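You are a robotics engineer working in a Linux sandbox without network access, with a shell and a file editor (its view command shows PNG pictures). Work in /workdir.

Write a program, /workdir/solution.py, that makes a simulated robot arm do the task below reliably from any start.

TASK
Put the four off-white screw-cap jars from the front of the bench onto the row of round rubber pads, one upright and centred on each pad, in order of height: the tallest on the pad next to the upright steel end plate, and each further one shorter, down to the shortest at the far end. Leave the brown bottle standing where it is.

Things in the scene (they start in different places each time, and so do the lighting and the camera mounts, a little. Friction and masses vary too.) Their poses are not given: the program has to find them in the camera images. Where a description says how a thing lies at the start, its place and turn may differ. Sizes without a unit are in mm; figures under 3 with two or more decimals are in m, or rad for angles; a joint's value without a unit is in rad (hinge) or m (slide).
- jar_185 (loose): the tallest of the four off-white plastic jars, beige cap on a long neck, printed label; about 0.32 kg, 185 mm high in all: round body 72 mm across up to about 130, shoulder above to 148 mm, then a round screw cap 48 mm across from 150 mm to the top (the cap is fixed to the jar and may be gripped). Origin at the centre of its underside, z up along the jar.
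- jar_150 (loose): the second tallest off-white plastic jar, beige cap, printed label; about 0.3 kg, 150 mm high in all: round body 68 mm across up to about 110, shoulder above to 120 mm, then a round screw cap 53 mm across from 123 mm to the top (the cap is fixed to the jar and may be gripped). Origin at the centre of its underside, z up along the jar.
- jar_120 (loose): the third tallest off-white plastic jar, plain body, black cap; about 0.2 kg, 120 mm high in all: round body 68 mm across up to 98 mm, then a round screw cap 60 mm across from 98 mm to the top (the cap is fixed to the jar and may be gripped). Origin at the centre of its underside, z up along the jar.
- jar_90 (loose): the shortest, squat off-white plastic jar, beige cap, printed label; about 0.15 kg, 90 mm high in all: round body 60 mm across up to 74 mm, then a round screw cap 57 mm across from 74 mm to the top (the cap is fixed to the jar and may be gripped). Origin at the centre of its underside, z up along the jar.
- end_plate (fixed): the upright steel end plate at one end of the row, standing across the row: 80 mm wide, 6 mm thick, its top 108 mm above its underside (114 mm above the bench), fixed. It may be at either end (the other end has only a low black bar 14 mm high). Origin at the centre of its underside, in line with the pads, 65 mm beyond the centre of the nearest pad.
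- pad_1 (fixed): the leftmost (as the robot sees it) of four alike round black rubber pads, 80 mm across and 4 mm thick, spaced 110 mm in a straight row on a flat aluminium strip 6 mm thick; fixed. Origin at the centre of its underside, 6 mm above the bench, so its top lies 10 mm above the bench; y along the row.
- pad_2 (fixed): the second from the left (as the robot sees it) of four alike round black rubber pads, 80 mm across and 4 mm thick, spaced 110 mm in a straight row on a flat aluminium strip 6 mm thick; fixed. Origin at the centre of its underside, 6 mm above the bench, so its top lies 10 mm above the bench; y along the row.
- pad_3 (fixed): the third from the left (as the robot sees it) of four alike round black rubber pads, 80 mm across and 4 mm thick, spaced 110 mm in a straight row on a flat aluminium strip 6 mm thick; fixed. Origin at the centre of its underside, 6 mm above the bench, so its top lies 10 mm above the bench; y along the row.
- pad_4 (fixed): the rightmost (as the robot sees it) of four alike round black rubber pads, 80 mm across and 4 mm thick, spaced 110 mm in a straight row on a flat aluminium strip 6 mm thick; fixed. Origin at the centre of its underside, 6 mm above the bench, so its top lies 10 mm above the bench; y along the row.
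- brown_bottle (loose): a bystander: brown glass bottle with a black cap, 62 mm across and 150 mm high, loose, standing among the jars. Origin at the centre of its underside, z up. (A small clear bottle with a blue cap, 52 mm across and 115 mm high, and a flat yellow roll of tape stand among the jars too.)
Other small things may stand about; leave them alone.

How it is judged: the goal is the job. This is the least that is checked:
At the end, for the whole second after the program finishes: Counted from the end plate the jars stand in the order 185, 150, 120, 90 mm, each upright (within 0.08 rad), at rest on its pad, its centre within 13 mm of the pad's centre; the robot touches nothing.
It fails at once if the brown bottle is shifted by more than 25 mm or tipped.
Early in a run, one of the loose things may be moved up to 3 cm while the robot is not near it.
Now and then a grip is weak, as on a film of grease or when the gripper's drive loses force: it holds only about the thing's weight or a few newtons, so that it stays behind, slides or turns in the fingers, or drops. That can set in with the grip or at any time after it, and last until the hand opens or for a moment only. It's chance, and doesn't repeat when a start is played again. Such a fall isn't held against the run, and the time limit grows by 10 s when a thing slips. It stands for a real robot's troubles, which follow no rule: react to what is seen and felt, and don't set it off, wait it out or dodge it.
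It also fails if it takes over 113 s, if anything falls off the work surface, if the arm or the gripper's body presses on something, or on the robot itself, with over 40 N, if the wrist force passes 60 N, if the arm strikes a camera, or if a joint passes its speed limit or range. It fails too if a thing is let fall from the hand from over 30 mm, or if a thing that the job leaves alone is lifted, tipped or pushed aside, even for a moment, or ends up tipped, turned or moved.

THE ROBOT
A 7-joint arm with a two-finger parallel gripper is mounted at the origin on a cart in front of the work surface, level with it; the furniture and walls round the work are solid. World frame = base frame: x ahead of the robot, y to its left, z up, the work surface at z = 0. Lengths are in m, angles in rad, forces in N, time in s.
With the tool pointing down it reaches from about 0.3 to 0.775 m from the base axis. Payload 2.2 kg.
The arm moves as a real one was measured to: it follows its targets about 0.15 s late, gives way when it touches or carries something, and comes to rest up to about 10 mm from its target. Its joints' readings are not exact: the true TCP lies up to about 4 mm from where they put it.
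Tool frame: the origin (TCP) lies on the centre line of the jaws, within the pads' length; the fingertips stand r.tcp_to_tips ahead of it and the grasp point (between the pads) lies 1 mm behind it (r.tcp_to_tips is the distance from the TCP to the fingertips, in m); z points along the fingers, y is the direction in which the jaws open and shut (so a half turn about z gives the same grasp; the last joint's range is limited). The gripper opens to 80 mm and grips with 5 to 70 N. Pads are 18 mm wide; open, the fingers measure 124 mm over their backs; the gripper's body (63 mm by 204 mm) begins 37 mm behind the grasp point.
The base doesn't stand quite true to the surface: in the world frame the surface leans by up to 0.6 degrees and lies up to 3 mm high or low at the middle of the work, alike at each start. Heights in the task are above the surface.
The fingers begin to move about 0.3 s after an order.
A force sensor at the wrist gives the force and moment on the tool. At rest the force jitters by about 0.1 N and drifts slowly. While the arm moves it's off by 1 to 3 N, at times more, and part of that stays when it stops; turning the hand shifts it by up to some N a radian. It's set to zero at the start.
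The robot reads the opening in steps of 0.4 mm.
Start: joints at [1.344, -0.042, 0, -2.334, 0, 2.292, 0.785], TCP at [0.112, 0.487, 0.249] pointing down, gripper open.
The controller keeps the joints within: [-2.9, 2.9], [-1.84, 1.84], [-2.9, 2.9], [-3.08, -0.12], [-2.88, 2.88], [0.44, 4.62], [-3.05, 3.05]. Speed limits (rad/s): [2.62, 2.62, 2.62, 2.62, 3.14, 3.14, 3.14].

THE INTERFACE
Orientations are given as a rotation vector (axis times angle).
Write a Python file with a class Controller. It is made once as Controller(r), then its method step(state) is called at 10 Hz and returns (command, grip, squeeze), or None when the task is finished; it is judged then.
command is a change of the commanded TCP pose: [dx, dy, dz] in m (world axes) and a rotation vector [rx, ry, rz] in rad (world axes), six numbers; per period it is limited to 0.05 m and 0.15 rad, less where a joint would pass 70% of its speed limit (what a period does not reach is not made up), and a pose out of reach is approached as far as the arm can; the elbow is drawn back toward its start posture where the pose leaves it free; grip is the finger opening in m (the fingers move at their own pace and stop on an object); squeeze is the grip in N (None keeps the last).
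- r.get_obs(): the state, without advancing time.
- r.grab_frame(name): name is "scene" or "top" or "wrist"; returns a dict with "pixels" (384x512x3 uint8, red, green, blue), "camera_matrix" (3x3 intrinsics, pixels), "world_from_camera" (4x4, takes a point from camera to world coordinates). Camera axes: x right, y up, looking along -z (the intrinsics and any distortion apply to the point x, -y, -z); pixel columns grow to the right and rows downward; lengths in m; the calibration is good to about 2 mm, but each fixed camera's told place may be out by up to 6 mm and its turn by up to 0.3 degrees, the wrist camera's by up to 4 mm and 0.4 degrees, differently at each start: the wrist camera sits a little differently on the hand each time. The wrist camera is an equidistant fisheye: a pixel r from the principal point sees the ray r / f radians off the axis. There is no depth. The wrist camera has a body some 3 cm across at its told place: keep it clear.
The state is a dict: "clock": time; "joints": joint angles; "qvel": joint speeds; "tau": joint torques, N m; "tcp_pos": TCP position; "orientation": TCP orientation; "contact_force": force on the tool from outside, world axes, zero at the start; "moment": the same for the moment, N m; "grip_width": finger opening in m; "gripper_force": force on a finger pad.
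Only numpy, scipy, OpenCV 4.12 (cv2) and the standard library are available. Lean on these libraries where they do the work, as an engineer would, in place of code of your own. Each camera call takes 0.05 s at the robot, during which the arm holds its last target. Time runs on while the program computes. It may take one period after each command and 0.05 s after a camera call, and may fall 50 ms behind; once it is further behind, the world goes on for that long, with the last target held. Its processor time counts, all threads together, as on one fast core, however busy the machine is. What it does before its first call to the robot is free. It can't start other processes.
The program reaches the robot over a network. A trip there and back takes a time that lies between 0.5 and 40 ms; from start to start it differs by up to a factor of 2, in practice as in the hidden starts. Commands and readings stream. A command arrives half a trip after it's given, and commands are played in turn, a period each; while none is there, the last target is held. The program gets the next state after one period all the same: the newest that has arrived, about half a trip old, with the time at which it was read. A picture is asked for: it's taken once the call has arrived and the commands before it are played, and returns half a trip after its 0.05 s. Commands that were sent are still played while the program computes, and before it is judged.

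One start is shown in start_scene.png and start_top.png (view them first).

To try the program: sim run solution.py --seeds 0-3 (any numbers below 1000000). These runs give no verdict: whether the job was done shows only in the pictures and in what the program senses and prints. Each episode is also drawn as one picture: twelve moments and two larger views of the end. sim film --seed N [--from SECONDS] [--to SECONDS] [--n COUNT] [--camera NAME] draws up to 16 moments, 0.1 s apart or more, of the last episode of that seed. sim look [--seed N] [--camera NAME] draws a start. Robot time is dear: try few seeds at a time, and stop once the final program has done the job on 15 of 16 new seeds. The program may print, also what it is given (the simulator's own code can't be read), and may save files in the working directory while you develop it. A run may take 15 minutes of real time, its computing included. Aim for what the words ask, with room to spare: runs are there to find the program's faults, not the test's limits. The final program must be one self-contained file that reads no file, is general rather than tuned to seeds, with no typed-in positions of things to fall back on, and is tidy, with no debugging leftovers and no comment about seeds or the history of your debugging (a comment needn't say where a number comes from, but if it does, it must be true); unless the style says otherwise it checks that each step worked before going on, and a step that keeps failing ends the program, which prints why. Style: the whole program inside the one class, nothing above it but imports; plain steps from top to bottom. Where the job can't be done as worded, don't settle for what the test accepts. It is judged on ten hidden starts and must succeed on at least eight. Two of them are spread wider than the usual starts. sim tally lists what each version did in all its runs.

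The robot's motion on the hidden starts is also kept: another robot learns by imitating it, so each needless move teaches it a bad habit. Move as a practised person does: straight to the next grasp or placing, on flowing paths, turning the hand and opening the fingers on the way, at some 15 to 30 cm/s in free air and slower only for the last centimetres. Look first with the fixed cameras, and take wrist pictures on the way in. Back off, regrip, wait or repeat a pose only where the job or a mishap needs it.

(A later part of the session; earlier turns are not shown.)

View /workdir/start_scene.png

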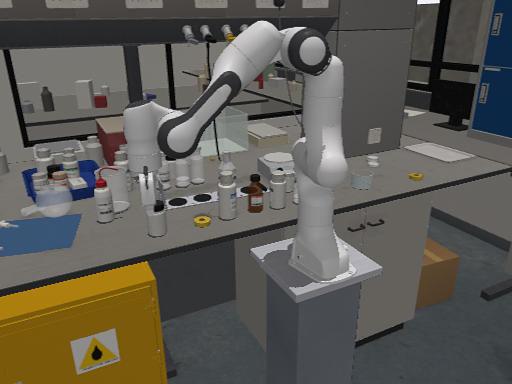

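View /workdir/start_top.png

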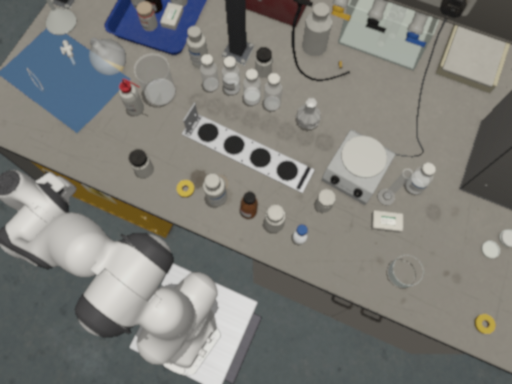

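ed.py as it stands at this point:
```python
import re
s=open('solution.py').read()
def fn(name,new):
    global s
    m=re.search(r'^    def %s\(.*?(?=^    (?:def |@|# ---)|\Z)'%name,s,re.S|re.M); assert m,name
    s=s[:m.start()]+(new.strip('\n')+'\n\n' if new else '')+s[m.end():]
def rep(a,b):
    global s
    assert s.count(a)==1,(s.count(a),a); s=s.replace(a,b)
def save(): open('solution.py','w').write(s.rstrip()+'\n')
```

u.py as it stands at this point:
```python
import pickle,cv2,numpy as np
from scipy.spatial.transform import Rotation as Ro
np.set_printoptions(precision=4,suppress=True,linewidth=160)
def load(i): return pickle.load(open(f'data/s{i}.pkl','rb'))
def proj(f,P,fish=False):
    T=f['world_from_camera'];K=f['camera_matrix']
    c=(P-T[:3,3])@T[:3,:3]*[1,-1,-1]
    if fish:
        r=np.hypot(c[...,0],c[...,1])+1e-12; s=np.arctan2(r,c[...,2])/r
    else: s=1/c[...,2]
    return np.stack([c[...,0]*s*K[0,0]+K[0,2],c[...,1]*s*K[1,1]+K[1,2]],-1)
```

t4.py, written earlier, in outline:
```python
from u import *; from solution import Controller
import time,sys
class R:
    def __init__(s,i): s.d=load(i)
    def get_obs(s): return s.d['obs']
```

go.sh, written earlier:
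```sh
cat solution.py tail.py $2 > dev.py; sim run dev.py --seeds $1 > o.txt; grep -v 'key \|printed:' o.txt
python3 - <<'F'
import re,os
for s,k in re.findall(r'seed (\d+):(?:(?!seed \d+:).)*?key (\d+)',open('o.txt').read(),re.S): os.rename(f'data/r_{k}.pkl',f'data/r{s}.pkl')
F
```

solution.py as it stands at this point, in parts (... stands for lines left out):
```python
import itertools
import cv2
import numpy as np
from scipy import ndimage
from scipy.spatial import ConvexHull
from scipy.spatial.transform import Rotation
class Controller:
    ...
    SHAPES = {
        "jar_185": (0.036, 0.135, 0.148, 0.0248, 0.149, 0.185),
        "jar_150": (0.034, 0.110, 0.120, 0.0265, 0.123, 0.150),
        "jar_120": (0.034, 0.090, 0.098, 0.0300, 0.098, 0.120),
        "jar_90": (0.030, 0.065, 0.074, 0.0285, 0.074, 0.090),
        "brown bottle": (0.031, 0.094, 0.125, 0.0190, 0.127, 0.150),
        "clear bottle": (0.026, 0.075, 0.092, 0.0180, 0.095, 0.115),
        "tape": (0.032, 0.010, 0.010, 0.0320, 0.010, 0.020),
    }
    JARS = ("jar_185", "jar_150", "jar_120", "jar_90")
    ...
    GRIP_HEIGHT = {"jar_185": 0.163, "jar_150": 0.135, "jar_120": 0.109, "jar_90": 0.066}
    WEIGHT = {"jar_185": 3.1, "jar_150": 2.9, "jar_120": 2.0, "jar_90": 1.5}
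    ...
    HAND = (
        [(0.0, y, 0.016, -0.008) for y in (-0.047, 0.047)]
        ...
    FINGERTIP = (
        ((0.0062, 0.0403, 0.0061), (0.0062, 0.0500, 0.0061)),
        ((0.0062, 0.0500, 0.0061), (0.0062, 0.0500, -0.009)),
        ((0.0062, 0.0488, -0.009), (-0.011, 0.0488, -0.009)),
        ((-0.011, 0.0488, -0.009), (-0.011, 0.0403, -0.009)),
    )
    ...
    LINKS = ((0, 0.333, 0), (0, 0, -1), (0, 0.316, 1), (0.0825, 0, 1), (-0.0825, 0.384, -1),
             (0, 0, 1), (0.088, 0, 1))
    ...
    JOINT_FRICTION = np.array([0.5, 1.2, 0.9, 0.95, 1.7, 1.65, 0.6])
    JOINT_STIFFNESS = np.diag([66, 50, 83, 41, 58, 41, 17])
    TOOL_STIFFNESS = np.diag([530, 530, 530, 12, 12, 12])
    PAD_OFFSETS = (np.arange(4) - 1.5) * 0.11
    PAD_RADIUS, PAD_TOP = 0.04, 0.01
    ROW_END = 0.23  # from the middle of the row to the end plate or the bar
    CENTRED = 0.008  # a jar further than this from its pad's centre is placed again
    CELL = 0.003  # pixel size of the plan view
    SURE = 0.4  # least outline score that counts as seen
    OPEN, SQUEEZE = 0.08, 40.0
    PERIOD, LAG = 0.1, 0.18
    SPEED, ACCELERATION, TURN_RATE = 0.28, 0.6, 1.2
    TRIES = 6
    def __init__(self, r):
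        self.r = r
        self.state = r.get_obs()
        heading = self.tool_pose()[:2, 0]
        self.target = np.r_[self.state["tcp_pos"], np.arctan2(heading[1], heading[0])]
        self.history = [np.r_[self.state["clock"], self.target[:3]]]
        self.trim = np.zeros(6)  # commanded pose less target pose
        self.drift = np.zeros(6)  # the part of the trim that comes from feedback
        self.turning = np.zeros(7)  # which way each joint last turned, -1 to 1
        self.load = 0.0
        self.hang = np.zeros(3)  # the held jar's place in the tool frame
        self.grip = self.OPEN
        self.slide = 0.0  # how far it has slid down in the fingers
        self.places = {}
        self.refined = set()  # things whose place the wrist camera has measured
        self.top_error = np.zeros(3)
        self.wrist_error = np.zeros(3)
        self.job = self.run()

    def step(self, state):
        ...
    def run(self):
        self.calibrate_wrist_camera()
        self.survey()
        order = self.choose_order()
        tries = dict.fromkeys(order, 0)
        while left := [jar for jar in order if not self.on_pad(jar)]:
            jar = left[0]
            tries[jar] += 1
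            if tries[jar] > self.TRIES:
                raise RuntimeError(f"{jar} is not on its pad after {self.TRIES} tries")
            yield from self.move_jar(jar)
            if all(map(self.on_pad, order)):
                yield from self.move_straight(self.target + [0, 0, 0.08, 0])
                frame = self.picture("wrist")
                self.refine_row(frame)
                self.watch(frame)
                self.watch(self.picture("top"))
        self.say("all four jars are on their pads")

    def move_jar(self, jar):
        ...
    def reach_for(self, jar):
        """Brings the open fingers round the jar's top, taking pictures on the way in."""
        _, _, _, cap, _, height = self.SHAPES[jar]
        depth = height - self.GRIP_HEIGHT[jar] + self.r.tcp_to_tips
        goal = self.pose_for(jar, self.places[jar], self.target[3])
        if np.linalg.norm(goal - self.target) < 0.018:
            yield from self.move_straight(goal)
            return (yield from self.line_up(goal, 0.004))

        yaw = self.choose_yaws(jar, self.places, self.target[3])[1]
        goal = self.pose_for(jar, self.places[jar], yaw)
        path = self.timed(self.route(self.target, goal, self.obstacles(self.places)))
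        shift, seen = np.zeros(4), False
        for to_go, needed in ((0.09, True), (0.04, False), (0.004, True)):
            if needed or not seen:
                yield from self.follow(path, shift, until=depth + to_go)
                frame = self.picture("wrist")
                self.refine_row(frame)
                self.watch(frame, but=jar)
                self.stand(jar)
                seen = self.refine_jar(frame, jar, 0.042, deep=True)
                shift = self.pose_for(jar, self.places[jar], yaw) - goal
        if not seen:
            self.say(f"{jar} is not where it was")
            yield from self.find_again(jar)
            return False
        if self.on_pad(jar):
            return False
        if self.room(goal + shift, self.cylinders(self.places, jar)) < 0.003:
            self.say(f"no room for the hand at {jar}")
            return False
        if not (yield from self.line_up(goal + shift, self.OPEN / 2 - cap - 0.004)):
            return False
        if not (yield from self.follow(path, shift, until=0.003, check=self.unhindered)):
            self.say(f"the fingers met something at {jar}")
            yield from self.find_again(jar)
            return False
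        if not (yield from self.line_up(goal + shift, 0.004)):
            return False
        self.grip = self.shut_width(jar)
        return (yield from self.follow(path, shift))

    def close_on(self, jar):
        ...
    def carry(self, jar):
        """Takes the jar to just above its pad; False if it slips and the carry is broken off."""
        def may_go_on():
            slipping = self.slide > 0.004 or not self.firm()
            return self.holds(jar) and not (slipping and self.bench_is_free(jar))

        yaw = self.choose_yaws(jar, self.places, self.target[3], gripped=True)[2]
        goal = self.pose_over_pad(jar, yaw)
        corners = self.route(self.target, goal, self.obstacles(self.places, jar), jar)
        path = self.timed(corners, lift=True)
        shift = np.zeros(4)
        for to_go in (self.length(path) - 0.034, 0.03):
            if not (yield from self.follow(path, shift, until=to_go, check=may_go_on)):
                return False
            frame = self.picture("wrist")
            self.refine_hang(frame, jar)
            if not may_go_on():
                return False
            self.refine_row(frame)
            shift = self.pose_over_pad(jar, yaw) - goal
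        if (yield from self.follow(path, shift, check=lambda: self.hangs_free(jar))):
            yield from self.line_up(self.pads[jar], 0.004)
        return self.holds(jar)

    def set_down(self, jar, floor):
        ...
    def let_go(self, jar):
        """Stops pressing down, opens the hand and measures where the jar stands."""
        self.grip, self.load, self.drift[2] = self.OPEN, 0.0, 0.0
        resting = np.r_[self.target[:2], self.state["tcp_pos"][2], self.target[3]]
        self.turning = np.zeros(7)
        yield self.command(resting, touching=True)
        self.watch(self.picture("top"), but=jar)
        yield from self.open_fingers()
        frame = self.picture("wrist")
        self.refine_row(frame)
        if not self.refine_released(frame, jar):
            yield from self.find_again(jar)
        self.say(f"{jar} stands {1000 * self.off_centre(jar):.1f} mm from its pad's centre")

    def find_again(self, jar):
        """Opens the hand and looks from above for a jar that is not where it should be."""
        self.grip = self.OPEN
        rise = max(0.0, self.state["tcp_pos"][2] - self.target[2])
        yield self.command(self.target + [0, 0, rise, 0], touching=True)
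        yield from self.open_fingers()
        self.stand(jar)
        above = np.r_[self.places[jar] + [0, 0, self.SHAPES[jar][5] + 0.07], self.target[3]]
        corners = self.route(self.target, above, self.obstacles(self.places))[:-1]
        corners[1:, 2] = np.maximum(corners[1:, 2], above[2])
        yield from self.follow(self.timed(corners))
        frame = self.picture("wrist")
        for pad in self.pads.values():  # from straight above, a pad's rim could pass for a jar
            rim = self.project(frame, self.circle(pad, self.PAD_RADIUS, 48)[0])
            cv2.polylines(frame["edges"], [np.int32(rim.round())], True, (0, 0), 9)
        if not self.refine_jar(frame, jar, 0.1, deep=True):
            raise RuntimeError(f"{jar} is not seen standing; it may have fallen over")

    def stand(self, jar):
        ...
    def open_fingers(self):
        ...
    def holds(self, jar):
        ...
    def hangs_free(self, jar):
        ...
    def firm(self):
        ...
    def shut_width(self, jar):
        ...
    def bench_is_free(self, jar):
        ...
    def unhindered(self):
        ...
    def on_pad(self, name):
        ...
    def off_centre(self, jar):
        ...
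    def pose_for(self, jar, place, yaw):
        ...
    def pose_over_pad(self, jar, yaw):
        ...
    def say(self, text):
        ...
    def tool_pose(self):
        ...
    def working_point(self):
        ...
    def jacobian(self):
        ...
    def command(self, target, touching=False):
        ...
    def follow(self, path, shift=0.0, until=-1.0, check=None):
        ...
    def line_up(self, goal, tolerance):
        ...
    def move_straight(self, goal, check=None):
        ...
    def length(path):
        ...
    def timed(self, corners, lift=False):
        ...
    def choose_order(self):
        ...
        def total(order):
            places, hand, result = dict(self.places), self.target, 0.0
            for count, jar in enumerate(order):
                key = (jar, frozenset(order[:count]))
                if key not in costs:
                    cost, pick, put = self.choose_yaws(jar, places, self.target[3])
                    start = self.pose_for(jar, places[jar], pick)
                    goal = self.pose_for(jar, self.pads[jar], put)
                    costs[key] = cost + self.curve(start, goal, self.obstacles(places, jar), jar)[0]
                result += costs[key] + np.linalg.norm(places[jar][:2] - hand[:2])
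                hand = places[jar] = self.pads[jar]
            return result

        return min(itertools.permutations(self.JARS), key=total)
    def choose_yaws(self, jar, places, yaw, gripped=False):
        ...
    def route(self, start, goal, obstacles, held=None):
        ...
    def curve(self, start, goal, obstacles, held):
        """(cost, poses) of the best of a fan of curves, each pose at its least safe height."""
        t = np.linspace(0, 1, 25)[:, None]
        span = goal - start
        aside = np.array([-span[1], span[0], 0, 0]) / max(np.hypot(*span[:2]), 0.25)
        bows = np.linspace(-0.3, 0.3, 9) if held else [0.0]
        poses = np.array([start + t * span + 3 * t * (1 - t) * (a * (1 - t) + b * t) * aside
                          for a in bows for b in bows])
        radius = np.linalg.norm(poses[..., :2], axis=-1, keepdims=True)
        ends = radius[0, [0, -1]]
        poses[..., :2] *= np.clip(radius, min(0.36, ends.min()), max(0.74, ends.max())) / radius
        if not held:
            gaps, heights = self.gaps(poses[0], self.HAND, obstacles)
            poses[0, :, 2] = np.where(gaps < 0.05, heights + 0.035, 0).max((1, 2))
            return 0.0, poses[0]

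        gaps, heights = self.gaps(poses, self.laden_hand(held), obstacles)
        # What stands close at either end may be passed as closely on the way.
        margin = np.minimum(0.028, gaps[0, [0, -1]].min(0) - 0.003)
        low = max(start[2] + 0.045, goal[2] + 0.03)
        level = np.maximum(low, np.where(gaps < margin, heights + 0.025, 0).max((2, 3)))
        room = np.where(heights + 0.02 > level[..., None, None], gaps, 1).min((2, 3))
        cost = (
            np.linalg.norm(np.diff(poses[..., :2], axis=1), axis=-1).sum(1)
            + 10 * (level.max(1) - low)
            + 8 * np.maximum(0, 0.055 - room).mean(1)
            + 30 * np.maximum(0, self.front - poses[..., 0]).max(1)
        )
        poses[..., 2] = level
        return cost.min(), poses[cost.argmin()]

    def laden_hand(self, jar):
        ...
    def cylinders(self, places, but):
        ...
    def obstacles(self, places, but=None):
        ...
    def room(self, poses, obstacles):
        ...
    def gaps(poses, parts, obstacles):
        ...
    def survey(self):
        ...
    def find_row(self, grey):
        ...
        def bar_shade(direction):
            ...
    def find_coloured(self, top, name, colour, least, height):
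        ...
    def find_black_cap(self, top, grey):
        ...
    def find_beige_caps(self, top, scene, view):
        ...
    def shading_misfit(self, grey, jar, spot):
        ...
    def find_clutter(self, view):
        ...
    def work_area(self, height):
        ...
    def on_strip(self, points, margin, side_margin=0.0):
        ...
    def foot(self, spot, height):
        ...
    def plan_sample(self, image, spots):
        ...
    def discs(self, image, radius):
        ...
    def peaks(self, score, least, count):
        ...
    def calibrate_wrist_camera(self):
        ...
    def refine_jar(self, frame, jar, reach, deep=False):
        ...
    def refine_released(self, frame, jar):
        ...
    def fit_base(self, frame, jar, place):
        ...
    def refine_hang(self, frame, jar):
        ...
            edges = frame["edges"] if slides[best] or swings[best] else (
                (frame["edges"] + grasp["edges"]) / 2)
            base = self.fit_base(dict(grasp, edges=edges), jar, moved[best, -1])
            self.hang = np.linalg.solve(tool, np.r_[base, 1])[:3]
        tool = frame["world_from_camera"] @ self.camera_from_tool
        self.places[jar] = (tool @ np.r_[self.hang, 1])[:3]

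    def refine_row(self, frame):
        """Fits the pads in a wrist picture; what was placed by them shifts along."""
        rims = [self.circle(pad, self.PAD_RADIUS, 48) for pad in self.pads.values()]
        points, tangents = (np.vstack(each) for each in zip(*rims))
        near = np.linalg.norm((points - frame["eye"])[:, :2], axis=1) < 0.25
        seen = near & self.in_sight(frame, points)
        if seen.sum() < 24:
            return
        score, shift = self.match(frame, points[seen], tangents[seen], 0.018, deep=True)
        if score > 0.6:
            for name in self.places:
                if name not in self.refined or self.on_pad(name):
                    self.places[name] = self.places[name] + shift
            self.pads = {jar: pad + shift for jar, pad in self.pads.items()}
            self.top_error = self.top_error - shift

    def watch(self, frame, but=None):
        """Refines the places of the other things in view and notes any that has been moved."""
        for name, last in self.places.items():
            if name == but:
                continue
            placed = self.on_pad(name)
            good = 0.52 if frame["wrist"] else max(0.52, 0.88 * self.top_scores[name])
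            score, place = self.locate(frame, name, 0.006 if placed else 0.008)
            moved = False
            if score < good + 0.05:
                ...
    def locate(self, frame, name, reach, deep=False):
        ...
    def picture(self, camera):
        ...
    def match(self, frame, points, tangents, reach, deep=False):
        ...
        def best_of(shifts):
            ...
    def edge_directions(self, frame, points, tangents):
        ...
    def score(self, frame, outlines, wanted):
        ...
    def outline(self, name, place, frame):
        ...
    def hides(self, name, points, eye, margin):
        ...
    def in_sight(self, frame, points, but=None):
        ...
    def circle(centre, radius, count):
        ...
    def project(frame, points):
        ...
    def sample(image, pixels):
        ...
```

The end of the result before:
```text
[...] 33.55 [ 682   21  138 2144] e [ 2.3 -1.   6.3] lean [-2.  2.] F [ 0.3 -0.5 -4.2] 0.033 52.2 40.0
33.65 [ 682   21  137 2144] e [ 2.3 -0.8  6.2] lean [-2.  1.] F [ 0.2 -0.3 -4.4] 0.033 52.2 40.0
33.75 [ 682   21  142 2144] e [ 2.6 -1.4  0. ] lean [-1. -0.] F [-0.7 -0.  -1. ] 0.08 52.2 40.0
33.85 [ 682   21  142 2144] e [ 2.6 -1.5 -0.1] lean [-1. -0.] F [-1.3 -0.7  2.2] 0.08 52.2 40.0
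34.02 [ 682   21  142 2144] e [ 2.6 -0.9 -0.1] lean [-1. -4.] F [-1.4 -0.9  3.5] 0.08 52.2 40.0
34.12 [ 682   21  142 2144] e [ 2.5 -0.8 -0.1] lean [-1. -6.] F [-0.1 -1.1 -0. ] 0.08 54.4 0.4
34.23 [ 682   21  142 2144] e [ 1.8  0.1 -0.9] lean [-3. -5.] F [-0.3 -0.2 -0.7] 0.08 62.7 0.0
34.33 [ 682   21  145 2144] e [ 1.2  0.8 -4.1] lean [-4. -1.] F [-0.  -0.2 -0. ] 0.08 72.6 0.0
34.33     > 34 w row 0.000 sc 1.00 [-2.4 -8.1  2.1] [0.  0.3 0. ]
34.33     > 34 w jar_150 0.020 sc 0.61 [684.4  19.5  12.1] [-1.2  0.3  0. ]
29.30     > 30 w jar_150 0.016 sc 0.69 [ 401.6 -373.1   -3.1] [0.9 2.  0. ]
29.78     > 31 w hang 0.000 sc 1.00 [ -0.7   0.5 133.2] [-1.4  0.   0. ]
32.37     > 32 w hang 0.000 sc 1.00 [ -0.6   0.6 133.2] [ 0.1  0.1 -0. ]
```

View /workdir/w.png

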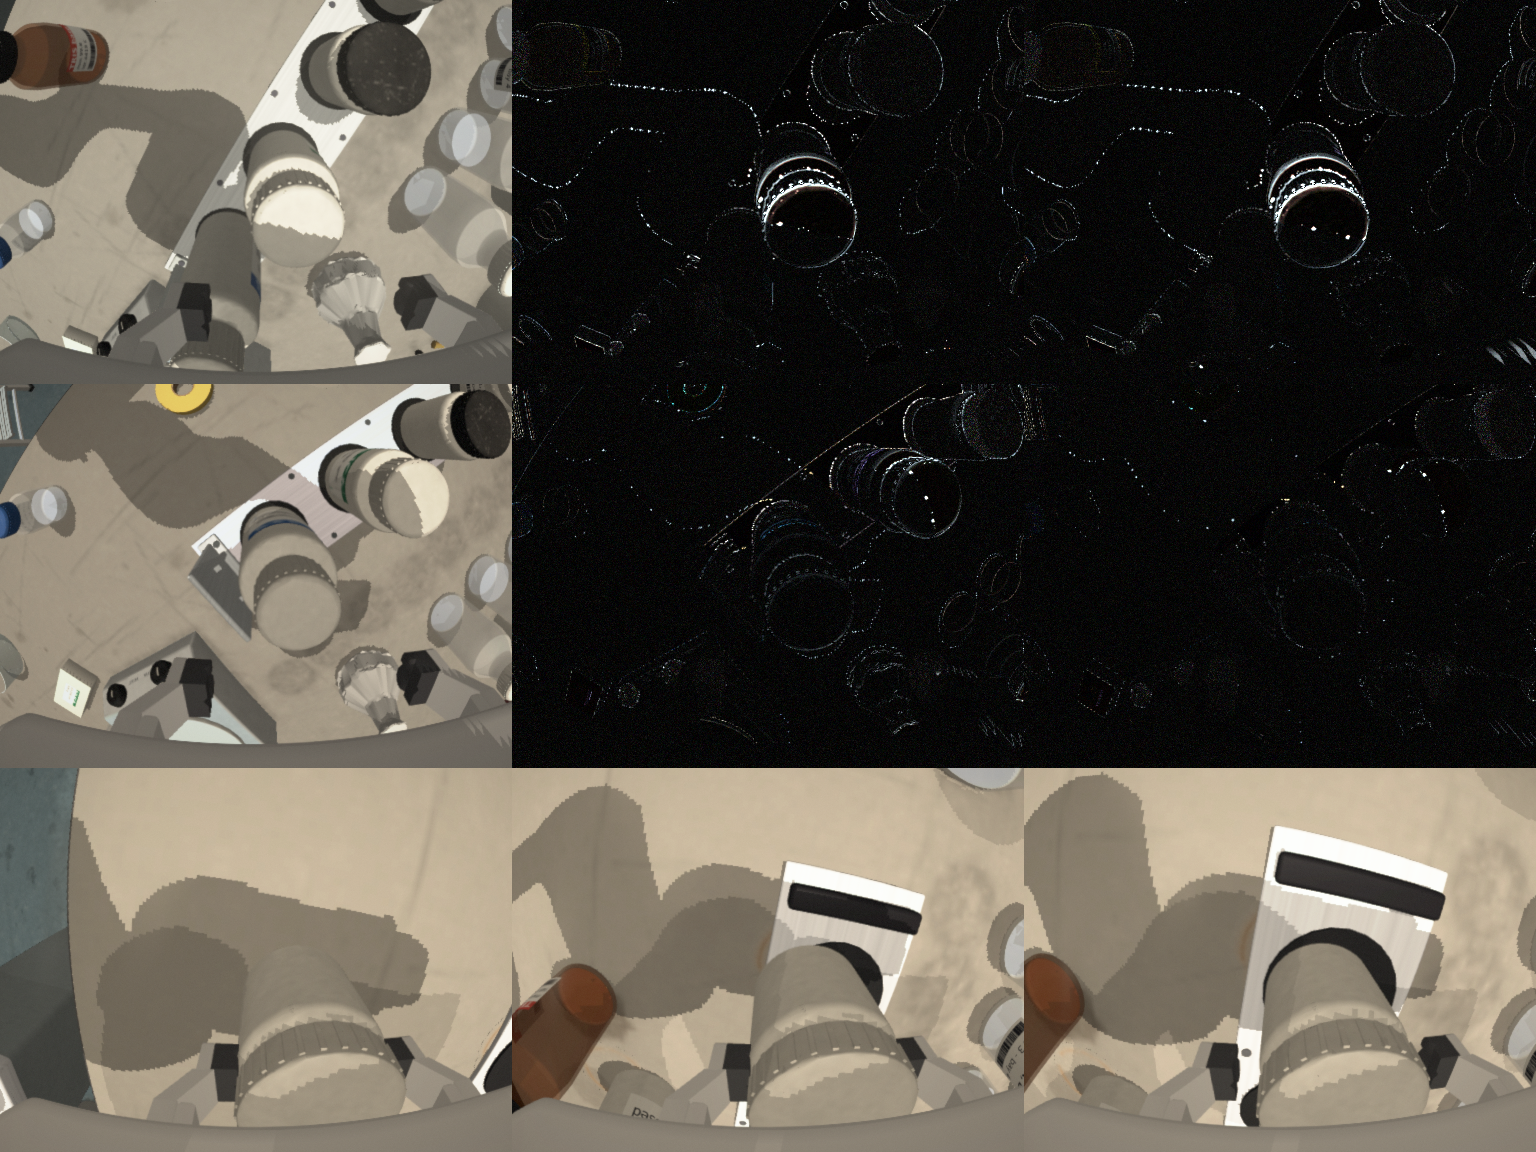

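```bash
cd /workdir; python3 - <<'E'
from ed import *
rep('''        shift = np.zeros(4)
        for to_go in (self.length(path) - 0.034, 0.03):
''','''        shift, row_seen = np.zeros(4), False
        looks = ((self.length(path) - 0.034, True), (0.11, not self.row_refined),
                 (0.03, True), (0.01, False))
        for to_go, needed in looks:
            if row_seen and not needed:
                continue
''')
rep('''        looks = ((self.length(path) - 0.034, True), (0.11, not self.row_refined),
                 (0.03, True), (0.01, False))
        for to_go, needed in looks:
''','''        lifted = self.length(path) - 0.034
        for to_go, needed in ((lifted, True), (0.11, False), (0.03, True), (0.01, False)):
''')
rep('''            self.refine_row(frame)
            shift = self.pose_over_pad''','''            row_seen = self.refine_row(frame) or (self.row_refined and to_go == lifted)
            shift = self.pose_over_pad''')
fn('refine_row','''
    def refine_row(self, frame):
        """Fits the pads in a wrist picture, if it can; what was placed by them shifts along."""
        rims = [self.circle(pad, self.PAD_RADIUS, 48) for pad in self.pads.values()]
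        points, tangents = (np.vstack(each) for each in zip(*rims))
        near = np.linalg.norm((points - frame["eye"])[:, :2], axis=1) < 0.25
        seen = near & self.in_sight(frame, points)
        if seen.sum() < 18:
            return False
        reach = 0.008 if self.row_refined else 0.018
        score, shift = self.match(frame, points[seen], tangents[seen], reach, seen.sum() > 36)
        if score < 0.65:
            return False
        for name in self.places:
            if name not in self.refined or (self.row_refined and self.on_pad(name)):
                self.places[name] = self.places[name] + shift
        self.pads = {jar: pad + shift for jar, pad in self.pads.items()}
        self.top_error = self.top_error - shift
        self.row_refined = True
        return True
''')
rep('''        self.load = 0.0
        self.hang = np.zeros(3)  # the held jar's place in the tool frame
        self.grip = self.OPEN
''','''        self.grip = self.OPEN
        self.load = 0.0  # the held jar's weight
        self.hang = np.zeros(3)  # its place in the tool frame
''')
rep('''        self.top_error = np.zeros(3)
''','''        self.row_refined = False
        self.top_error = np.zeros(3)
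''')
rep("t = np.linspace(0, 1, 25)","t = np.linspace(0, 1, 33)")
rep('''        # What stands close at either end may be passed as closely on the way.
        margin = np.minimum(0.028, gaps[0, [0, -1]].min(0) - 0.003)
''','''        # Near either end the margin narrows to the gap that is left there anyway.
        way = 0.12 * np.hypot(*span[:2]) * t[..., None]
        margin = np.minimum(gaps[0, 0] + way, gaps[0, -1] + way[::-1])
        margin = np.minimum(0.028, margin - 0.004)
''')
save()
E
cat > rest.py <<'E'
Logged=Controller
class Controller(Logged):
    def let_go(s,j):
        yield from super().let_go(j)
        if j in('jar_150','jar_185') and s.on_pad(j):
            h=s.lh; P=[]; yield from s.move_straight(s.target+[0,0,.06,0])
            for i in range(24):
                f=s.picture('wrist'); P.append(s.locate(f,j,.006)[1][:2]); yield s.command(s.target)
                if i%6==5 and np.ptp(P[-6:],axis=0).max()<.0007: break
            print('rock',j,'tilt',np.round(h*1e3,1),[round(float(np.ptp(P[i:i+6],axis=0).max()*1e3),1) for i in range(0,len(P),6)])
    def set_down(s,j,fl):
        o=yield from super().set_down(j,fl)
        T=s.grasp_frame['world_from_camera']@s.camera_from_tool; cap=np.linalg.solve(T,np.r_[s.grasp_place+[0,0,s.GRIP_HEIGHT[j]],1])[:3]
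        s.lh=(s.tool_pose()[:3,:3]@(s.hang-cap))[:2]
        return o
E
export OMP_NUM_THREADS=1 OPENBLAS_NUM_THREADS=1; python3 t4.py 0 40 | grep -o ' h[0-9]*' | tr -d ' h' | sort -n | uniq -c | tr '\n' ';'; echo; sh go.sh 36-41 rest.py | grep -v 'drawn\|peaks'
```

```text
     14 44;     87 45;      5 46;      3 47;      2 48;      3 50;      2 51;      1 52;      1 53;      1 54;      2 70;      1 77;      1 78;      2 80;      1 83;      3 97;      1 113;      4 116;      2 120;      2 121;      1 123;      4 124;      1 138;      9 139;      3 140;      2 174;      2 175;
seed 36: ran (39.83 s, 1.17 s of it while the program computed)
      8.3 s: jar_90 stands 1.5 mm from its pad's centre
     15.5 s: jar_185 stands 2.2 mm from its pad's centre
    rock jar_185 tilt [-1.5  7.2] [0.8, 0.3]
     24.6 s: jar_150 stands 0.4 mm from its pad's centre
    rock jar_150 tilt [1.2 4.6] [1.4, 1.1, 0.0]
     37.5 s: jar_120 stands 1.0 mm from its pad's centre
     38.3 s: all four jars are on their pads
seed 37: ran (42.85 s, 1.12 s of it while the program computed)
      8.4 s: jar_185 stands 2.2 mm from its pad's centre
    rock jar_185 tilt [-0.   6.6] [1.4, 0.6]
     17.9 s: jar_90 stands 1.0 mm from its pad's centre
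     22.6 s: jar_150 is slipping
     23.2 s: jar_150 stands 626.9 mm from its pad's centre
     29.1 s: jar_150 stands 2.8 mm from its pad's centre
    rock jar_150 tilt [-0.8 -2. ] [1.6, 0.8, 1.0, 1.6]
     40.5 s: jar_120 stands 0.6 mm from its pad's centre
     41.3 s: all four jars are on their pads
seed 38: ran (45.21 s, 0.97 s of it while the program computed)
      2.9 s:   (w tape 11)
      9.2 s: jar_185 stands 4.1 mm from its pad's centre
    rock jar_185 tilt [-2.8  5.8] [0.8, 0.3]
     15.3 s: jar_90 is slipping
     15.9 s: jar_90 stands 251.2 mm from its pad's centre
     20.4 s: jar_90 stands 1.6 mm from its pad's centre
     28.6 s: jar_120 stands 2.4 mm from its pad's centre
     37.8 s: jar_150 stands 1.8 mm from its pad's centre
    rock jar_150 tilt [-0.1  0.3] [1.8, 1.8, 1.5, 0.3]
     43.7 s: all four jars are on their pads
seed 39: ran (43.75 s, 1.29 s of it while the program computed)
      4.4 s:   (T jar_150 21)
      8.0 s: jar_90 stands 1.3 mm from its pad's centre
     14.7 s: jar_120 stands 1.5 mm from its pad's centre
     22.6 s: jar_150 stands 2.9 mm from its pad's centre
    rock jar_150 tilt [-4.1  2.8] [2.6, 3.5, 3.2, 3.0]
     36.2 s: jar_185 stands 0.8 mm from its pad's centre
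    rock jar_185 tilt [-4.3 -0.8] [1.6, 1.6, 1.3, 0.9]
     42.2 s: all four jars are on their pads
seed 40: ran (49.22 s, 1.27 s of it while the program computed)
     10.1 s: jar_90 stands 1.1 mm from its pad's centre
     19.3 s: jar_185 stands 0.4 mm from its pad's centre
    rock jar_185 tilt [ 0.9 -1.7] [1.1, 0.3]
     32.2 s: jar_120 stands 1.6 mm from its pad's centre
     41.7 s: jar_150 stands 2.3 mm from its pad's centre
    rock jar_150 tilt [-2.   0.2] [4.5, 2.8, 1.0, 0.8]
     47.7 s: all four jars are on their pads
seed 41: ran (41.02 s, 1.09 s of it while the program computed)
      8.9 s: jar_90 stands 1.2 mm from its pad's centre
     15.6 s: jar_150 stands 0.4 mm from its pad's centre
    rock jar_150 tilt [-2.9 -1.7] [6.0, 2.6, 2.8, 1.2]
     30.0 s: jar_185 stands 2.9 mm from its pad's centre
    rock jar_185 tilt [-0.2  2.5] [0.6]
     38.6 s: jar_120 stands 2.3 mm from its pad's centre
     39.5 s: all four jars are on their pads
6 run
```

```bash
cd /workdir; python3 - <<'E'
from u import *; from solution import Controller; from t4 import R
for s in range(36,42):
    log,fr,ev=pickle.load(open(f'data/r{s}.pkl','rb'));r=R(0);r.d['wrist']=dict(fr[0],world_from_camera=r.d['wrist']['world_from_camera']);c=Controller(r);c.calibrate_wrist_camera()
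    ks=[e[1] for e in ev if e[4]==.006 and e[2]=='w'];ks=sorted({k for k in ks if k+1 in ks and k-1 in ks})
    groups=np.split(ks,np.where(np.diff(ks)>1)[0]+1)
    for g in groups:
      for j in c.JARS:
        P=[]
        for k in g:
            c.r.d['wrist']=fr[k];c.state=fr[k]['state'];c.places=dict(fr[k]['places']);f=dict(fr[k],edges=c.picture('wrist')['edges']);sc,p=c.locate(f,j,.006)
            if sc>.45:P.append(p[:2])
        if len(P)>3:
            P=np.array(P)*1e3;P-=P.mean(0);ax=np.linalg.svd(P)[2][0];Rm=Ro.from_rotvec(c.state['orientation']).as_matrix()
            print(s,'%.0f'%fr[g[0]]['t'],j,'along tool x %.1f'%abs(ax@Rm[:2,0]),(P@ax).round(1))
E
```

```text
36 16 jar_185 along tool x 1.0 [-0.  -0.3  0.1  0.5  0.3  0.3  0.3 -0.  -0.   0.1  0.3 -1.6]
36 16 jar_150 along tool x 0.5 [-0.1  0.1  0.3  0.3  0.2  0.4  0.2 -0.1 -0.3  0.1 -0.3 -0.8]
36 26 jar_150 along tool x 0.9 [-1.3  0.2  0.2  0.2  0.2  0.2  0.2 -1.2  0.2  0.2 -0.   0.2  0.2  0.2  0.2  0.2  0.2]
37 9 jar_185 along tool x 0.2 [-0.2  1.3 -0.1 -0.  -0.1 -0.  -0.2 -0.1 -0.1 -0.2 -0.2]
37 30 jar_185 along tool x 0.7 [ 0.3  0.3  0.3  0.2 -0.1  0.3  0.2 -0.1  0.2 -0.2  0.2 -0.1 -0.1  0.2 -0.1 -0.1 -0.1 -0.1 -0.1 -0.1  0.2  0.2  0.2 -1.6]
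37 30 jar_150 along tool x 0.4 [-0.9  0.7  0.2  0.5  0.5  0.7 -0.1  0.2 -0.   0.4  0.2 -0.3 -0.3  0.5  0.7  0.2  0.5 -0.6  0.7 -0.9 -0.6 -0.6 -0.3 -0.9]
37 30 jar_120 along tool x 0.2 [-0.1  0.2 -0.1 -0.1 -0.1  0.  -0.1 -0.1 -0.1  0.  -0.3  0.  -0.1 -0.2 -0.1 -0.1 -0.1 -0.1 -0.1 -0.1 -0.2 -0.2  0.1  1.3]
38 10 jar_185 along tool x 0.4 [ 0.4  0.6  0.3  0.5  0.5  0.5  0.4  0.5  0.5  0.6  0.6 -5.4]
38 10 jar_120 along tool x 0.0 [ 0.   0.  -0.2 -0.2 -0.2 -0.2 -0.2  0.  -0.2 -0.2  0.   1.3]
38 10 jar_90 along tool x 0.9 [-0.2 -0.1 -0.2  0.1 -0.1 -0.1 -0.1 -0.1  0.2  0.2  0.2  0.1]
38 39 jar_150 along tool x 0.8 [-0.5 -0.3  0.  -1.1  0.9 -0.8  1.2 -0.5  0.8 -0.5  0.7 -0.2  0.5 -1.1  0.3 -0.1  0.3  0.2  0.   0.   0.   0.   0. ]
38 39 jar_120 along tool x 0.8 [-0.  -0.  -0.  -0.  -0.  -0.  -0.  -0.  -0.  -0.  -0.  -0.  -0.  -0.  -0.  -0.   0.3 -0.  -0.  -0.  -0.  -0.  -0. ]
39 24 jar_150 along tool x 1.0 [-0.8 -1.6 -1.2 -0.7  1.4  2.9 -1.2 -0.7 -0.5 -1.2  2.7 -1.2 -1.   2.7 -1.2 -0.5 -0.5 -0.8  2.7 -0.5 -0.9  2.7 -0.5]
39 24 jar_120 along tool x 0.8 [-0.1 -0.1 -0.1 -0.1 -0.1 -0.1 -0.1 -0.1 -0.1 -0.1  0.2  0.2  0.2 -0.1 -0.1 -0.1  0.2  0.4  0.2 -0.1  0.2  0.2  0.2]
39 37 jar_185 along tool x 1.0 [-0.5 -0.6 -0.7 -0.3  1.1  1.1  0.9  1.   1.  -0.7  1.  -0.4 -0.4 -0.2  1.1 -0.4 -0.7 -0.6 -0.4 -0.2 -0.2 -0.4 -0.4]
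39 37 jar_150 along tool x 1.0 [ 0.1  0.1  0.1  0.2  0.2  0.1 -0.6  0.7 -0.1 -0.1 -0.  -0.1 -0.5 -0.3 -0.3 -0.1 -0.2 -0.1  0.3  0.1  0.3  0.1  0.1]
39 37 jar_120 along tool x 0.6 [-0.2 -0.2 -0.2  0.1 -0.3  0.1  0.1  0.1 -0.2  0.1  0.1  0.1  0.1  0.1 -0.2 -0.2 -0.2  0.1  0.1  0.1  0.1  0.1  0.1]
40 20 jar_185 along tool x 0.2 [-0.3 -0.2 -0.2  0.1  0.1  0.2 -0.2 -0.2  0.2  0.2  0.2]
40 20 jar_90 along tool x 0.0 [-0.4 -0.2  0.2 -0.3  0.1  0.1  0.1  0.1  0.1  0.1  0.1]
40 43 jar_150 along tool x 0.5 [-5.  -3.3 -2.4 -0.9  0.8 -2.7  0.9 -0.1  0.5  0.5  0.5  0.5  1.   0.3  1.6  0.3  1.5  0.8  0.8  1.5  0.5  1.3  1.1]
40 43 jar_120 along tool x 0.1 [-0.4 -0.1  0.3 -0.   0.3 -0.1 -0.1 -0.1 -0.1 -0.1 -0.1 -0.1 -0.1 -0.1 -0.1 -0.1  0.2  0.2  0.2  0.2 -0.1  0.2 -0.1]
41 17 jar_150 along tool x 0.8 [-1.9  1.4  4.1  4.2  2.2  0.4 -1.5  0.9  1.2 -0.7 -0.7  0.8 -1.2 -0.3 -0.  -2.1 -0.  -1.6 -0.7 -0.9 -1.2 -0.7 -1.8]
41 17 jar_120 along tool x 0.6 [-0.2  0.1 -0.2  0.4  0.4  0.4  0.4  0.1  0.1  0.1  0.1  0.1  0.1  0.1  0.1  0.1  0.1 -0.  -0.  -0.   0.1 -0.  -0.  -2. ]
41 17 jar_90 along tool x 0.1 [ 0.   0.   0.   0.   0.  -0.1  0.   0.4  0.   0.   0.   0.  -0.1  0.   0.  -0.1 -0.1 -0.1 -0.1  0.  -0.1 -0.1 -0.1]
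41 31 jar_185 along tool x 0.5 [-0.9 -0.5 -0.5 -0.7 -0.7  3.3]
41 31 jar_150 along tool x 0.8 [-0.2 -0.2 -0.2 -0.2 -0.2  1.1]
41 31 jar_120 along tool x 0.1 [-0.1 -0.1 -0.4 -0.1 -0.1  0.8]
```

```bash
cd /workdir; cat > rk.py <<'E'
from u import *; from solution import Controller; import sys
c=Controller
for s in map(int,sys.argv[1:]):
    log,fr,ev=pickle.load(open(f'data/r{s}.pkl','rb'))
    ks=[e[1] for e in ev if e[4]==.006 and e[2]=='w'];ks=sorted({k for k in ks if k+1 in ks and k-1 in ks})
    for g in np.split(ks,np.where(np.diff(ks)>1)[0]+1):
      g=g[:-1]
      for j in c.JARS:
        p=fr[g[0]]['places'][j]+[0,0,c.SHAPES[j][5]];G=np.moveaxis(np.mgrid[-45:45,-45:45,0:1][...,0],0,-1)*.0008+p
        u=c.project(fr[g[0]],p)
        if not(20<u[0]<490 and 20<u[1]<290): continue
        I=[c.sample(np.float32(fr[k]['pixels']).mean(2),c.project(fr[k],G)) for k in g];o=[]
        for a,b in zip(I,I[1:]):
            try:o.append(np.hypot(*cv2.findTransformECC(a,b,np.eye(2,3,dtype='f4'),cv2.MOTION_TRANSLATION)[1][:,2])*.8)
            except: o.append(-1)
        print(s,'%.0f'%fr[g[0]]['t'],j,' '.join('%.1f'%v for v in o))
E
python3 rk.py 36 37 38 39 40 41
```

```text
36 16 jar_185 0.2 0.1 0.1 0.1 0.0 0.1 0.1 0.1 0.0 0.0
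36 16 jar_150 0.1 0.2 0.1 0.1 0.0 0.1 0.2 0.1 0.1 0.0
36 26 jar_150 0.4 0.1 0.1 0.0 0.1 0.1 0.1 0.1 0.1 0.1 0.0 0.1 0.0 0.1 0.1 0.0
37 9 jar_185 0.1 0.1 0.1 0.1 0.1 0.1 0.1 0.1 0.0 0.0
37 30 jar_185 1.0 0.5 0.3 0.2 0.1 0.2 0.1 0.1 0.1 0.1 0.1 0.0 0.0 0.1 0.0 0.2 0.4 0.3 0.2 0.1 0.1 0.0
37 30 jar_150 0.4 0.5 0.4 0.3 0.2 0.2 0.2 0.3 0.2 0.1 0.1 0.0 0.0 0.1 0.1 0.1 0.1 0.2 0.1 0.2 0.2 0.2
37 30 jar_120 0.1 0.1 0.1 0.0 0.0 0.0 0.0 0.0 0.0 0.0 0.0 0.0 0.0 0.0 0.0 0.0 0.0 0.0 0.0 0.0 0.0 0.0
38 10 jar_185 0.5 0.1 0.1 0.1 0.1 0.1 0.1 0.1 0.0 0.0
38 10 jar_90 0.1 0.0 0.0 0.0 0.0 0.0 0.0 0.0 0.0 0.0
38 39 jar_150 0.3 0.3 0.5 0.9 0.8 1.2 1.0 0.9 0.8 0.6 0.5 0.4 0.4 0.3 0.3 0.1 0.1 0.0 0.0 0.0 0.1
38 39 jar_120 0.1 0.0 0.0 0.0 0.0 0.0 0.0 0.0 0.0 0.0 0.0 0.0 0.1 0.1 0.1 0.1 0.0 0.0 0.0 0.0 0.0
Traceback (most recent call last):
  File "/workdir/rk.py", line 9, in <module>
    p=fr[g[0]]['places'][j]+[0,0,c.SHAPES[j][5]];G=np.moveaxis(np.mgrid[-45:45,-45:45,0:1][...,0],0,-1)*.0008+p
         ~^^^
IndexError: index 0 is out of bounds for axis 0 with size 0
```

```bash
cd /workdir; sed -i 's/^      g=g\[:-1\]/      g=g[:-1]\n      if len(g)<3: continue/' rk.py; python3 rk.py 39 40 41
```

```text
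39 24 jar_150 0.4 0.0 0.1 0.4 0.4 0.7 0.1 0.1 0.3 0.4 0.4 0.0 0.2 0.3 0.2 0.1 0.2 0.3 0.1 0.1 0.2 0.2
39 24 jar_120 0.2 0.0 0.1 0.0 0.0 0.0 0.1 0.0 0.0 0.0 0.0 0.0 0.0 0.0 0.1 0.2 0.2 0.1 0.1 0.1 0.0 0.0
39 37 jar_185 0.3 0.2 0.1 0.1 0.0 0.0 0.0 0.0 0.0 0.0 0.0 0.0 0.0 0.0 0.0 0.0 0.0 0.0 0.0 0.0 0.0
39 37 jar_150 0.2 0.1 0.1 0.2 0.1 0.1 0.1 0.0 0.0 0.1 0.0 0.1 0.0 0.0 0.0 0.0 0.0 0.1 0.0 0.0 0.0
40 20 jar_185 0.3 0.2 0.1 0.1 0.1 0.1 0.0 0.0 0.0 0.0
40 43 jar_150 1.1 0.6 0.9 0.9 1.0 1.0 0.6 0.3 0.1 0.1 0.1 0.4 0.3 0.7 0.6 0.6 0.4 0.1 0.3 0.4 0.4
40 43 jar_120 0.2 0.2 0.2 0.1 0.1 0.0 0.0 0.0 0.0 0.0 0.1 0.1 0.1 0.2 0.2 0.1 0.1 0.1 0.0 0.0 0.0
41 17 jar_150 1.4 0.4 0.1 0.2 0.2 0.3 0.3 0.1 0.2 0.0 0.1 0.1 0.1 0.1 0.2 0.2 0.1 0.1 0.0 0.0 0.1 0.1
41 31 jar_185 0.4 0.2 0.2 0.2
41 31 jar_150 0.4 0.2 0.2 0.2
41 31 jar_120 0.1 0.1 0.0 0.0
```

```bash
cd /workdir; python3 - <<'E'
from ed import *
rep('''                yield from self.move_straight(self.target + [0, 0, 0.08, 0])
                frame = self.picture("wrist")
                self.refine_row(frame)
                self.watch(frame)
                self.watch(self.picture("top"))
''','''                yield from self.withdraw(jar)
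''')
rep('''    def find_again(self''','''    def withdraw(self, jar):
        """Lifts the hand off the last jar, sees that it stands still and looks over the row."""
        yield from self.move_straight(self.target + [0, 0, 0.08, 0])
        self.watch(self.picture("top"))
        for _ in range(25):
            frames = [self.picture("wrist"), self.picture("wrist")]
            yield self.command(self.target)
            frames.append(self.picture("wrist"))
            if self.rocking(frames, jar) < 0.0003:
                self.refine_row(frames[-1])
                self.watch(frames[-1])
                return
        raise RuntimeError(f"{jar} is on its pad but keeps rocking")

    def find_again(self''')
rep('''    def refine_row(self''','''    def rocking(self, frames, jar):
        """The furthest that the jar's cap has moved from the first picture to the others."""
        top = self.places[jar] + [0, 0, self.SHAPES[jar][5]]
        level = top + np.moveaxis(np.mgrid[-45:45, -45:45, 0:1][..., 0], 0, -1) * 0.0008
        first, *others = (self.sample(np.float32(frame["pixels"]).mean(2),
                                      self.project(frame, level)) for frame in frames)
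        slopes = np.reshape(np.gradient(cv2.GaussianBlur(first, (0, 0), 2)), (2, -1)).T
        changes = np.transpose([cv2.GaussianBlur(other - first, (0, 0), 2).ravel()
                                for other in others])
        return 0.0008 * np.linalg.norm(np.linalg.lstsq(slopes, changes)[0], axis=0).max()

    def refine_row(self''')
rep('''            return result

        return min(''','''            # This jar rocks for some seconds after it is let go, so it should not come last.
            return result + 1.5 * (order[-1] == "jar_150")

        return min(''')
rep('''        self.say(f"{jar} stands {1000 * self.off_centre(jar):.1f} mm from its pad's centre")''','''        self.say(f"{jar} set down {1000 * self.off_centre(jar):.1f} mm from its pad's centre")''')
rep('''        if not (yield from self.line_up(goal + shift, 0.004)):
            return False
        self.grip''','''        if not (yield from self.line_up(goal + shift, 0.004)):
            return False
        # The fingers start late, so they are told to close as the hand arrives.
        self.grip''')
save()
E
export OMP_NUM_THREADS=1 OPENBLAS_NUM_THREADS=1; python3 t4.py 0 40 > p.txt; grep -o ' h[0-9]*' p.txt| tr -d ' h' | awk '$1>75{n++}END{print n" high of "NR}'; grep -o ' c[0-9/-]*' p.txt | tr -d ' c' | tr / '\n' | sort -n | head -8 | tr '\n' ' '; awk 'length>100' solution.py; sim run solution.py --seeds 100-115
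```

```text
43 high of 160
13 23 23 23 23 24 25 25 seed 100: ran (38.73 s, 1.13 s of it while the program computed)
  peaks (forces smoothed over 0.04 s; joint_speed as a share of its limit): {'wrist_N': 6.03, 'joint_speed': 0.33}
  printed:
      8.9 s: jar_185 set down 2.7 mm from its pad's centre
     12.6 s: jar_90 is slipping
     13.1 s: jar_90 set down 228.9 mm from its pad's centre
     17.5 s: jar_90 set down 2.4 mm from its pad's centre
     21.1 s: jar_150 is slipping
     22.6 s: jar_150 set down 396.0 mm from its pad's centre
     27.5 s: jar_150 set down 2.4 mm from its pad's centre
     36.1 s: jar_120 set down 3.0 mm from its pad's centre
     37.3 s: all four jars are on their pads
seed 101: ran (39.56 s, 1.07 s of it while the program computed)
  peaks (forces smoothed over 0.04 s; joint_speed as a share of its limit): {'wrist_N': 5.88, 'joint_speed': 0.45}
  printed:
      6.9 s: jar_185 is slipping
      7.6 s: jar_185 set down 616.1 mm from its pad's centre
     13.7 s: jar_185 set down 3.9 mm from its pad's centre
     21.7 s: jar_90 set down 1.0 mm from its pad's centre
     28.4 s: jar_150 set down 1.7 mm from its pad's centre
     36.9 s: jar_120 set down 2.6 mm from its pad's centre
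     38.2 s: all four jars are on their pads
seed 102: ran (34.83 s, 0.98 s of it while the program computed)
  peaks (forces smoothed over 0.04 s; joint_speed as a share of its limit): {'wrist_N': 6.01, 'joint_speed': 0.34}
  printed:
      8.2 s: jar_150 set down 3.0 mm from its pad's centre
     17.3 s: jar_185 set down 1.4 mm from its pad's centre
     25.1 s: jar_90 set down 2.4 mm from its pad's centre
     32.2 s: jar_120 set down 1.7 mm from its pad's centre
     33.4 s: all four jars are on their pads
seed 103: ran (34.96 s, 1.07 s of it while the program computed)
  peaks (forces smoothed over 0.04 s; joint_speed as a share of its limit): {'wrist_N': 5.51, 'joint_speed': 0.37}
  printed:
      7.9 s: jar_90 set down 2.5 mm from its pad's centre
     16.3 s: jar_120 set down 1.6 mm from its pad's centre
     22.9 s: jar_150 set down 2.3 mm from its pad's centre
     32.3 s: jar_185 set down 2.4 mm from its pad's centre
     33.5 s: all four jars are on their pads
seed 104: ran (36.03 s, 0.97 s of it while the program computed)
  peaks (forces smoothed over 0.04 s; joint_speed as a share of its limit): {'wrist_N': 4.08, 'joint_speed': 0.36}
  printed:
      8.0 s: jar_90 set down 1.5 mm from its pad's centre
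     16.3 s: jar_120 set down 1.5 mm from its pad's centre
     24.0 s: jar_150 set down 1.8 mm from its pad's centre
     33.5 s: jar_185 set down 1.2 mm from its pad's centre
     34.6 s: all four jars are on their pads
seed 105: ran (36.19 s, 1.03 s of it while the program computed)
  peaks (forces smoothed over 0.04 s; joint_speed as a share of its limit): {'wrist_N': 9.59, 'joint_speed': 0.4}
  printed:
      9.9 s: jar_90 set down 1.1 mm from its pad's centre
     16.7 s: jar_120 set down 0.9 mm from its pad's centre
     26.1 s: jar_150 set down 1.7 mm from its pad's centre
     33.6 s: jar_185 set down 1.6 mm from its pad's centre
     34.8 s: all four jars are on their pads
seed 106: ran (37.96 s, 1.13 s of it while the program computed)
  peaks (forces smoothed over 0.04 s; joint_speed as a share of its limit): {'wrist_N': 7.22, 'joint_speed': 0.36}
  printed:
      8.5 s: jar_185 set down 3.2 mm from its pad's centre
     18.9 s: jar_90 set down 1.8 mm from its pad's centre
     26.4 s: jar_150 set down 2.3 mm from its pad's centre
     35.3 s: jar_120 set down 2.7 mm from its pad's centre
     36.6 s: all four jars are on their pads
seed 107: ran (36.18 s, 1.1 s of it while the program computed)
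  peaks (forces smoothed over 0.04 s; joint_speed as a share of its limit): {'wrist_N': 5.89, 'joint_speed': 0.42}
  printed:
      8.2 s: jar_90 set down 2.6 mm from its pad's centre
     14.8 s: jar_120 set down 2.1 mm from its pad's centre
     25.4 s: jar_150 set down 0.6 mm from its pad's centre
     33.6 s: jar_185 set down 1.3 mm from its pad's centre
     34.8 s: all four jars are on their pads
seed 108: ran (35.46 s, 1.18 s of it while the program computed)
  peaks (forces smoothed over 0.04 s; joint_speed as a share of its limit): {'wrist_N': 4.75, 'joint_speed': 0.32}
  printed:
      9.0 s: jar_150 set down 1.4 mm from its pad's centre
     15.5 s: jar_120 set down 2.6 mm from its pad's centre
     24.5 s: jar_185 set down 1.9 mm from its pad's centre
     32.5 s: jar_90 set down 0.7 mm from its pad's centre
     34.0 s: all four jars are on their pads
seed 109: ran (36.66 s, 0.94 s of it while the program computed)
  peaks (forces smoothed over 0.04 s; joint_speed as a share of its limit): {'wrist_N': 5.41, 'joint_speed': 0.53}
  printed:
      8.4 s: jar_150 set down 1.8 mm from its pad's centre
     15.8 s: jar_185 set down 3.2 mm from its pad's centre
     24.4 s: jar_90 set down 0.8 mm from its pad's centre
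     34.0 s: jar_120 set down 2.4 mm from its pad's centre
     35.3 s: all four jars are on their pads
seed 110: ran (36.98 s, 1.26 s of it while the program computed)
  peaks (forces smoothed over 0.04 s; joint_speed as a share of its limit): {'wrist_N': 8.12, 'joint_speed': 0.31}
  printed:
      9.5 s: jar_185 set down 1.2 mm from its pad's centre
     19.7 s: jar_90 set down 0.9 mm from its pad's centre
     27.4 s: jar_150 set down 2.5 mm from its pad's centre
     34.4 s: jar_120 set down 2.5 mm from its pad's centre
     35.6 s: all four jars are on their pads
seed 111: ran (21.67 s, 1.23 s of it while the program computed)
  peaks (forces smoothed over 0.04 s; joint_speed as a share of its limit): {'wrist_N': 5.19, 'joint_speed': 0.29}
  printed:
      8.2 s: jar_120 set down 2.1 mm from its pad's centre
     16.0 s: jar_185 set down 1.4 mm from its pad's centre
     19.3 s: jar_150 is not where it was
    Stopped: jar_150 is not seen standing; it may have fallen over.
seed 112: ran (24.66 s, 1.11 s of it while the program computed)
  peaks (forces smoothed over 0.04 s; joint_speed as a share of its limit): {'wrist_N': 4.39, 'joint_speed': 0.41}
  printed:
      8.7 s: jar_90 set down 2.5 mm from its pad's centre
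     16.2 s: jar_150 set down 2.1 mm from its pad's centre
     21.6 s: the fingers did not close on jar_185
    Stopped: jar_185 is not seen standing; it may have fallen over.
seed 113: ran (35.29 s, 0.96 s of it while the program computed)
  peaks (forces smoothed over 0.04 s; joint_speed as a share of its limit): {'wrist_N': 4.74, 'joint_speed': 0.36}
  printed:
      8.4 s: jar_150 set down 1.9 mm from its pad's centre
     16.2 s: jar_185 set down 1.3 mm from its pad's centre
     26.2 s: jar_90 set down 0.9 mm from its pad's centre
     32.7 s: jar_120 set down 0.9 mm from its pad's centre
     33.9 s: all four jars are on their pads
seed 114: ran (35.92 s, 1.23 s of it while the program computed)
  peaks (forces smoothed over 0.04 s; joint_speed as a share of its limit): {'wrist_N': 6.04, 'joint_speed': 0.51}
  printed:
      8.9 s: jar_150 set down 1.8 mm from its pad's centre
     15.5 s: jar_90 set down 0.5 mm from its pad's centre
     22.9 s: jar_185 set down 2.9 mm from its pad's centre
     33.3 s: jar_120 set down 1.4 mm from its pad's centre
     34.5 s: all four jars are on their pads
seed 115: ran (37.08 s, 1.08 s of it while the program computed)
  peaks (forces smoothed over 0.04 s; joint_speed as a share of its limit): {'wrist_N': 4.98, 'joint_speed': 0.52}
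  printed:
      8.1 s: jar_185 set down 2.5 mm from its pad's centre
     17.2 s: jar_150 set down 1.7 mm from its pad's centre
     26.8 s: jar_90 set down 1.8 mm from its pad's centre
     34.5 s: jar_120 set down 0.9 mm from its pad's centre
     35.7 s: all four jars are on their pads
seed 100 drawn, picture: /workdir/pics/film_120_100.png
seed 101 drawn, picture: /workdir/pics/film_120_101.png
seed 102 drawn, picture: /workdir/pics/film_120_102.png
seed 103 drawn, picture: /workdir/pics/film_120_103.png
seed 104 drawn, picture: /workdir/pics/film_120_104.png
seed 105 drawn, picture: /workdir/pics/film_120_105.png
seed 106 drawn, picture: /workdir/pics/film_120_106.png
seed 107 drawn, picture: /workdir/pics/film_120_107.png
seed 108 drawn, picture: /workdir/pics/film_120_108.png
seed 109 drawn, picture: /workdir/pics/film_120_109.png
seed 110 drawn, picture: /workdir/pics/film_120_110.png
seed 111 drawn, picture: /workdir/pics/film_120_111.png
seed 112 drawn, picture: /workdir/pics/film_120_112.png
seed 113 drawn, picture: /workdir/pics/film_120_113.png
seed 114 drawn, picture: /workdir/pics/film_120_114.png
seed 115 drawn, picture: /workdir/pics/film_120_115.png
16 run
```

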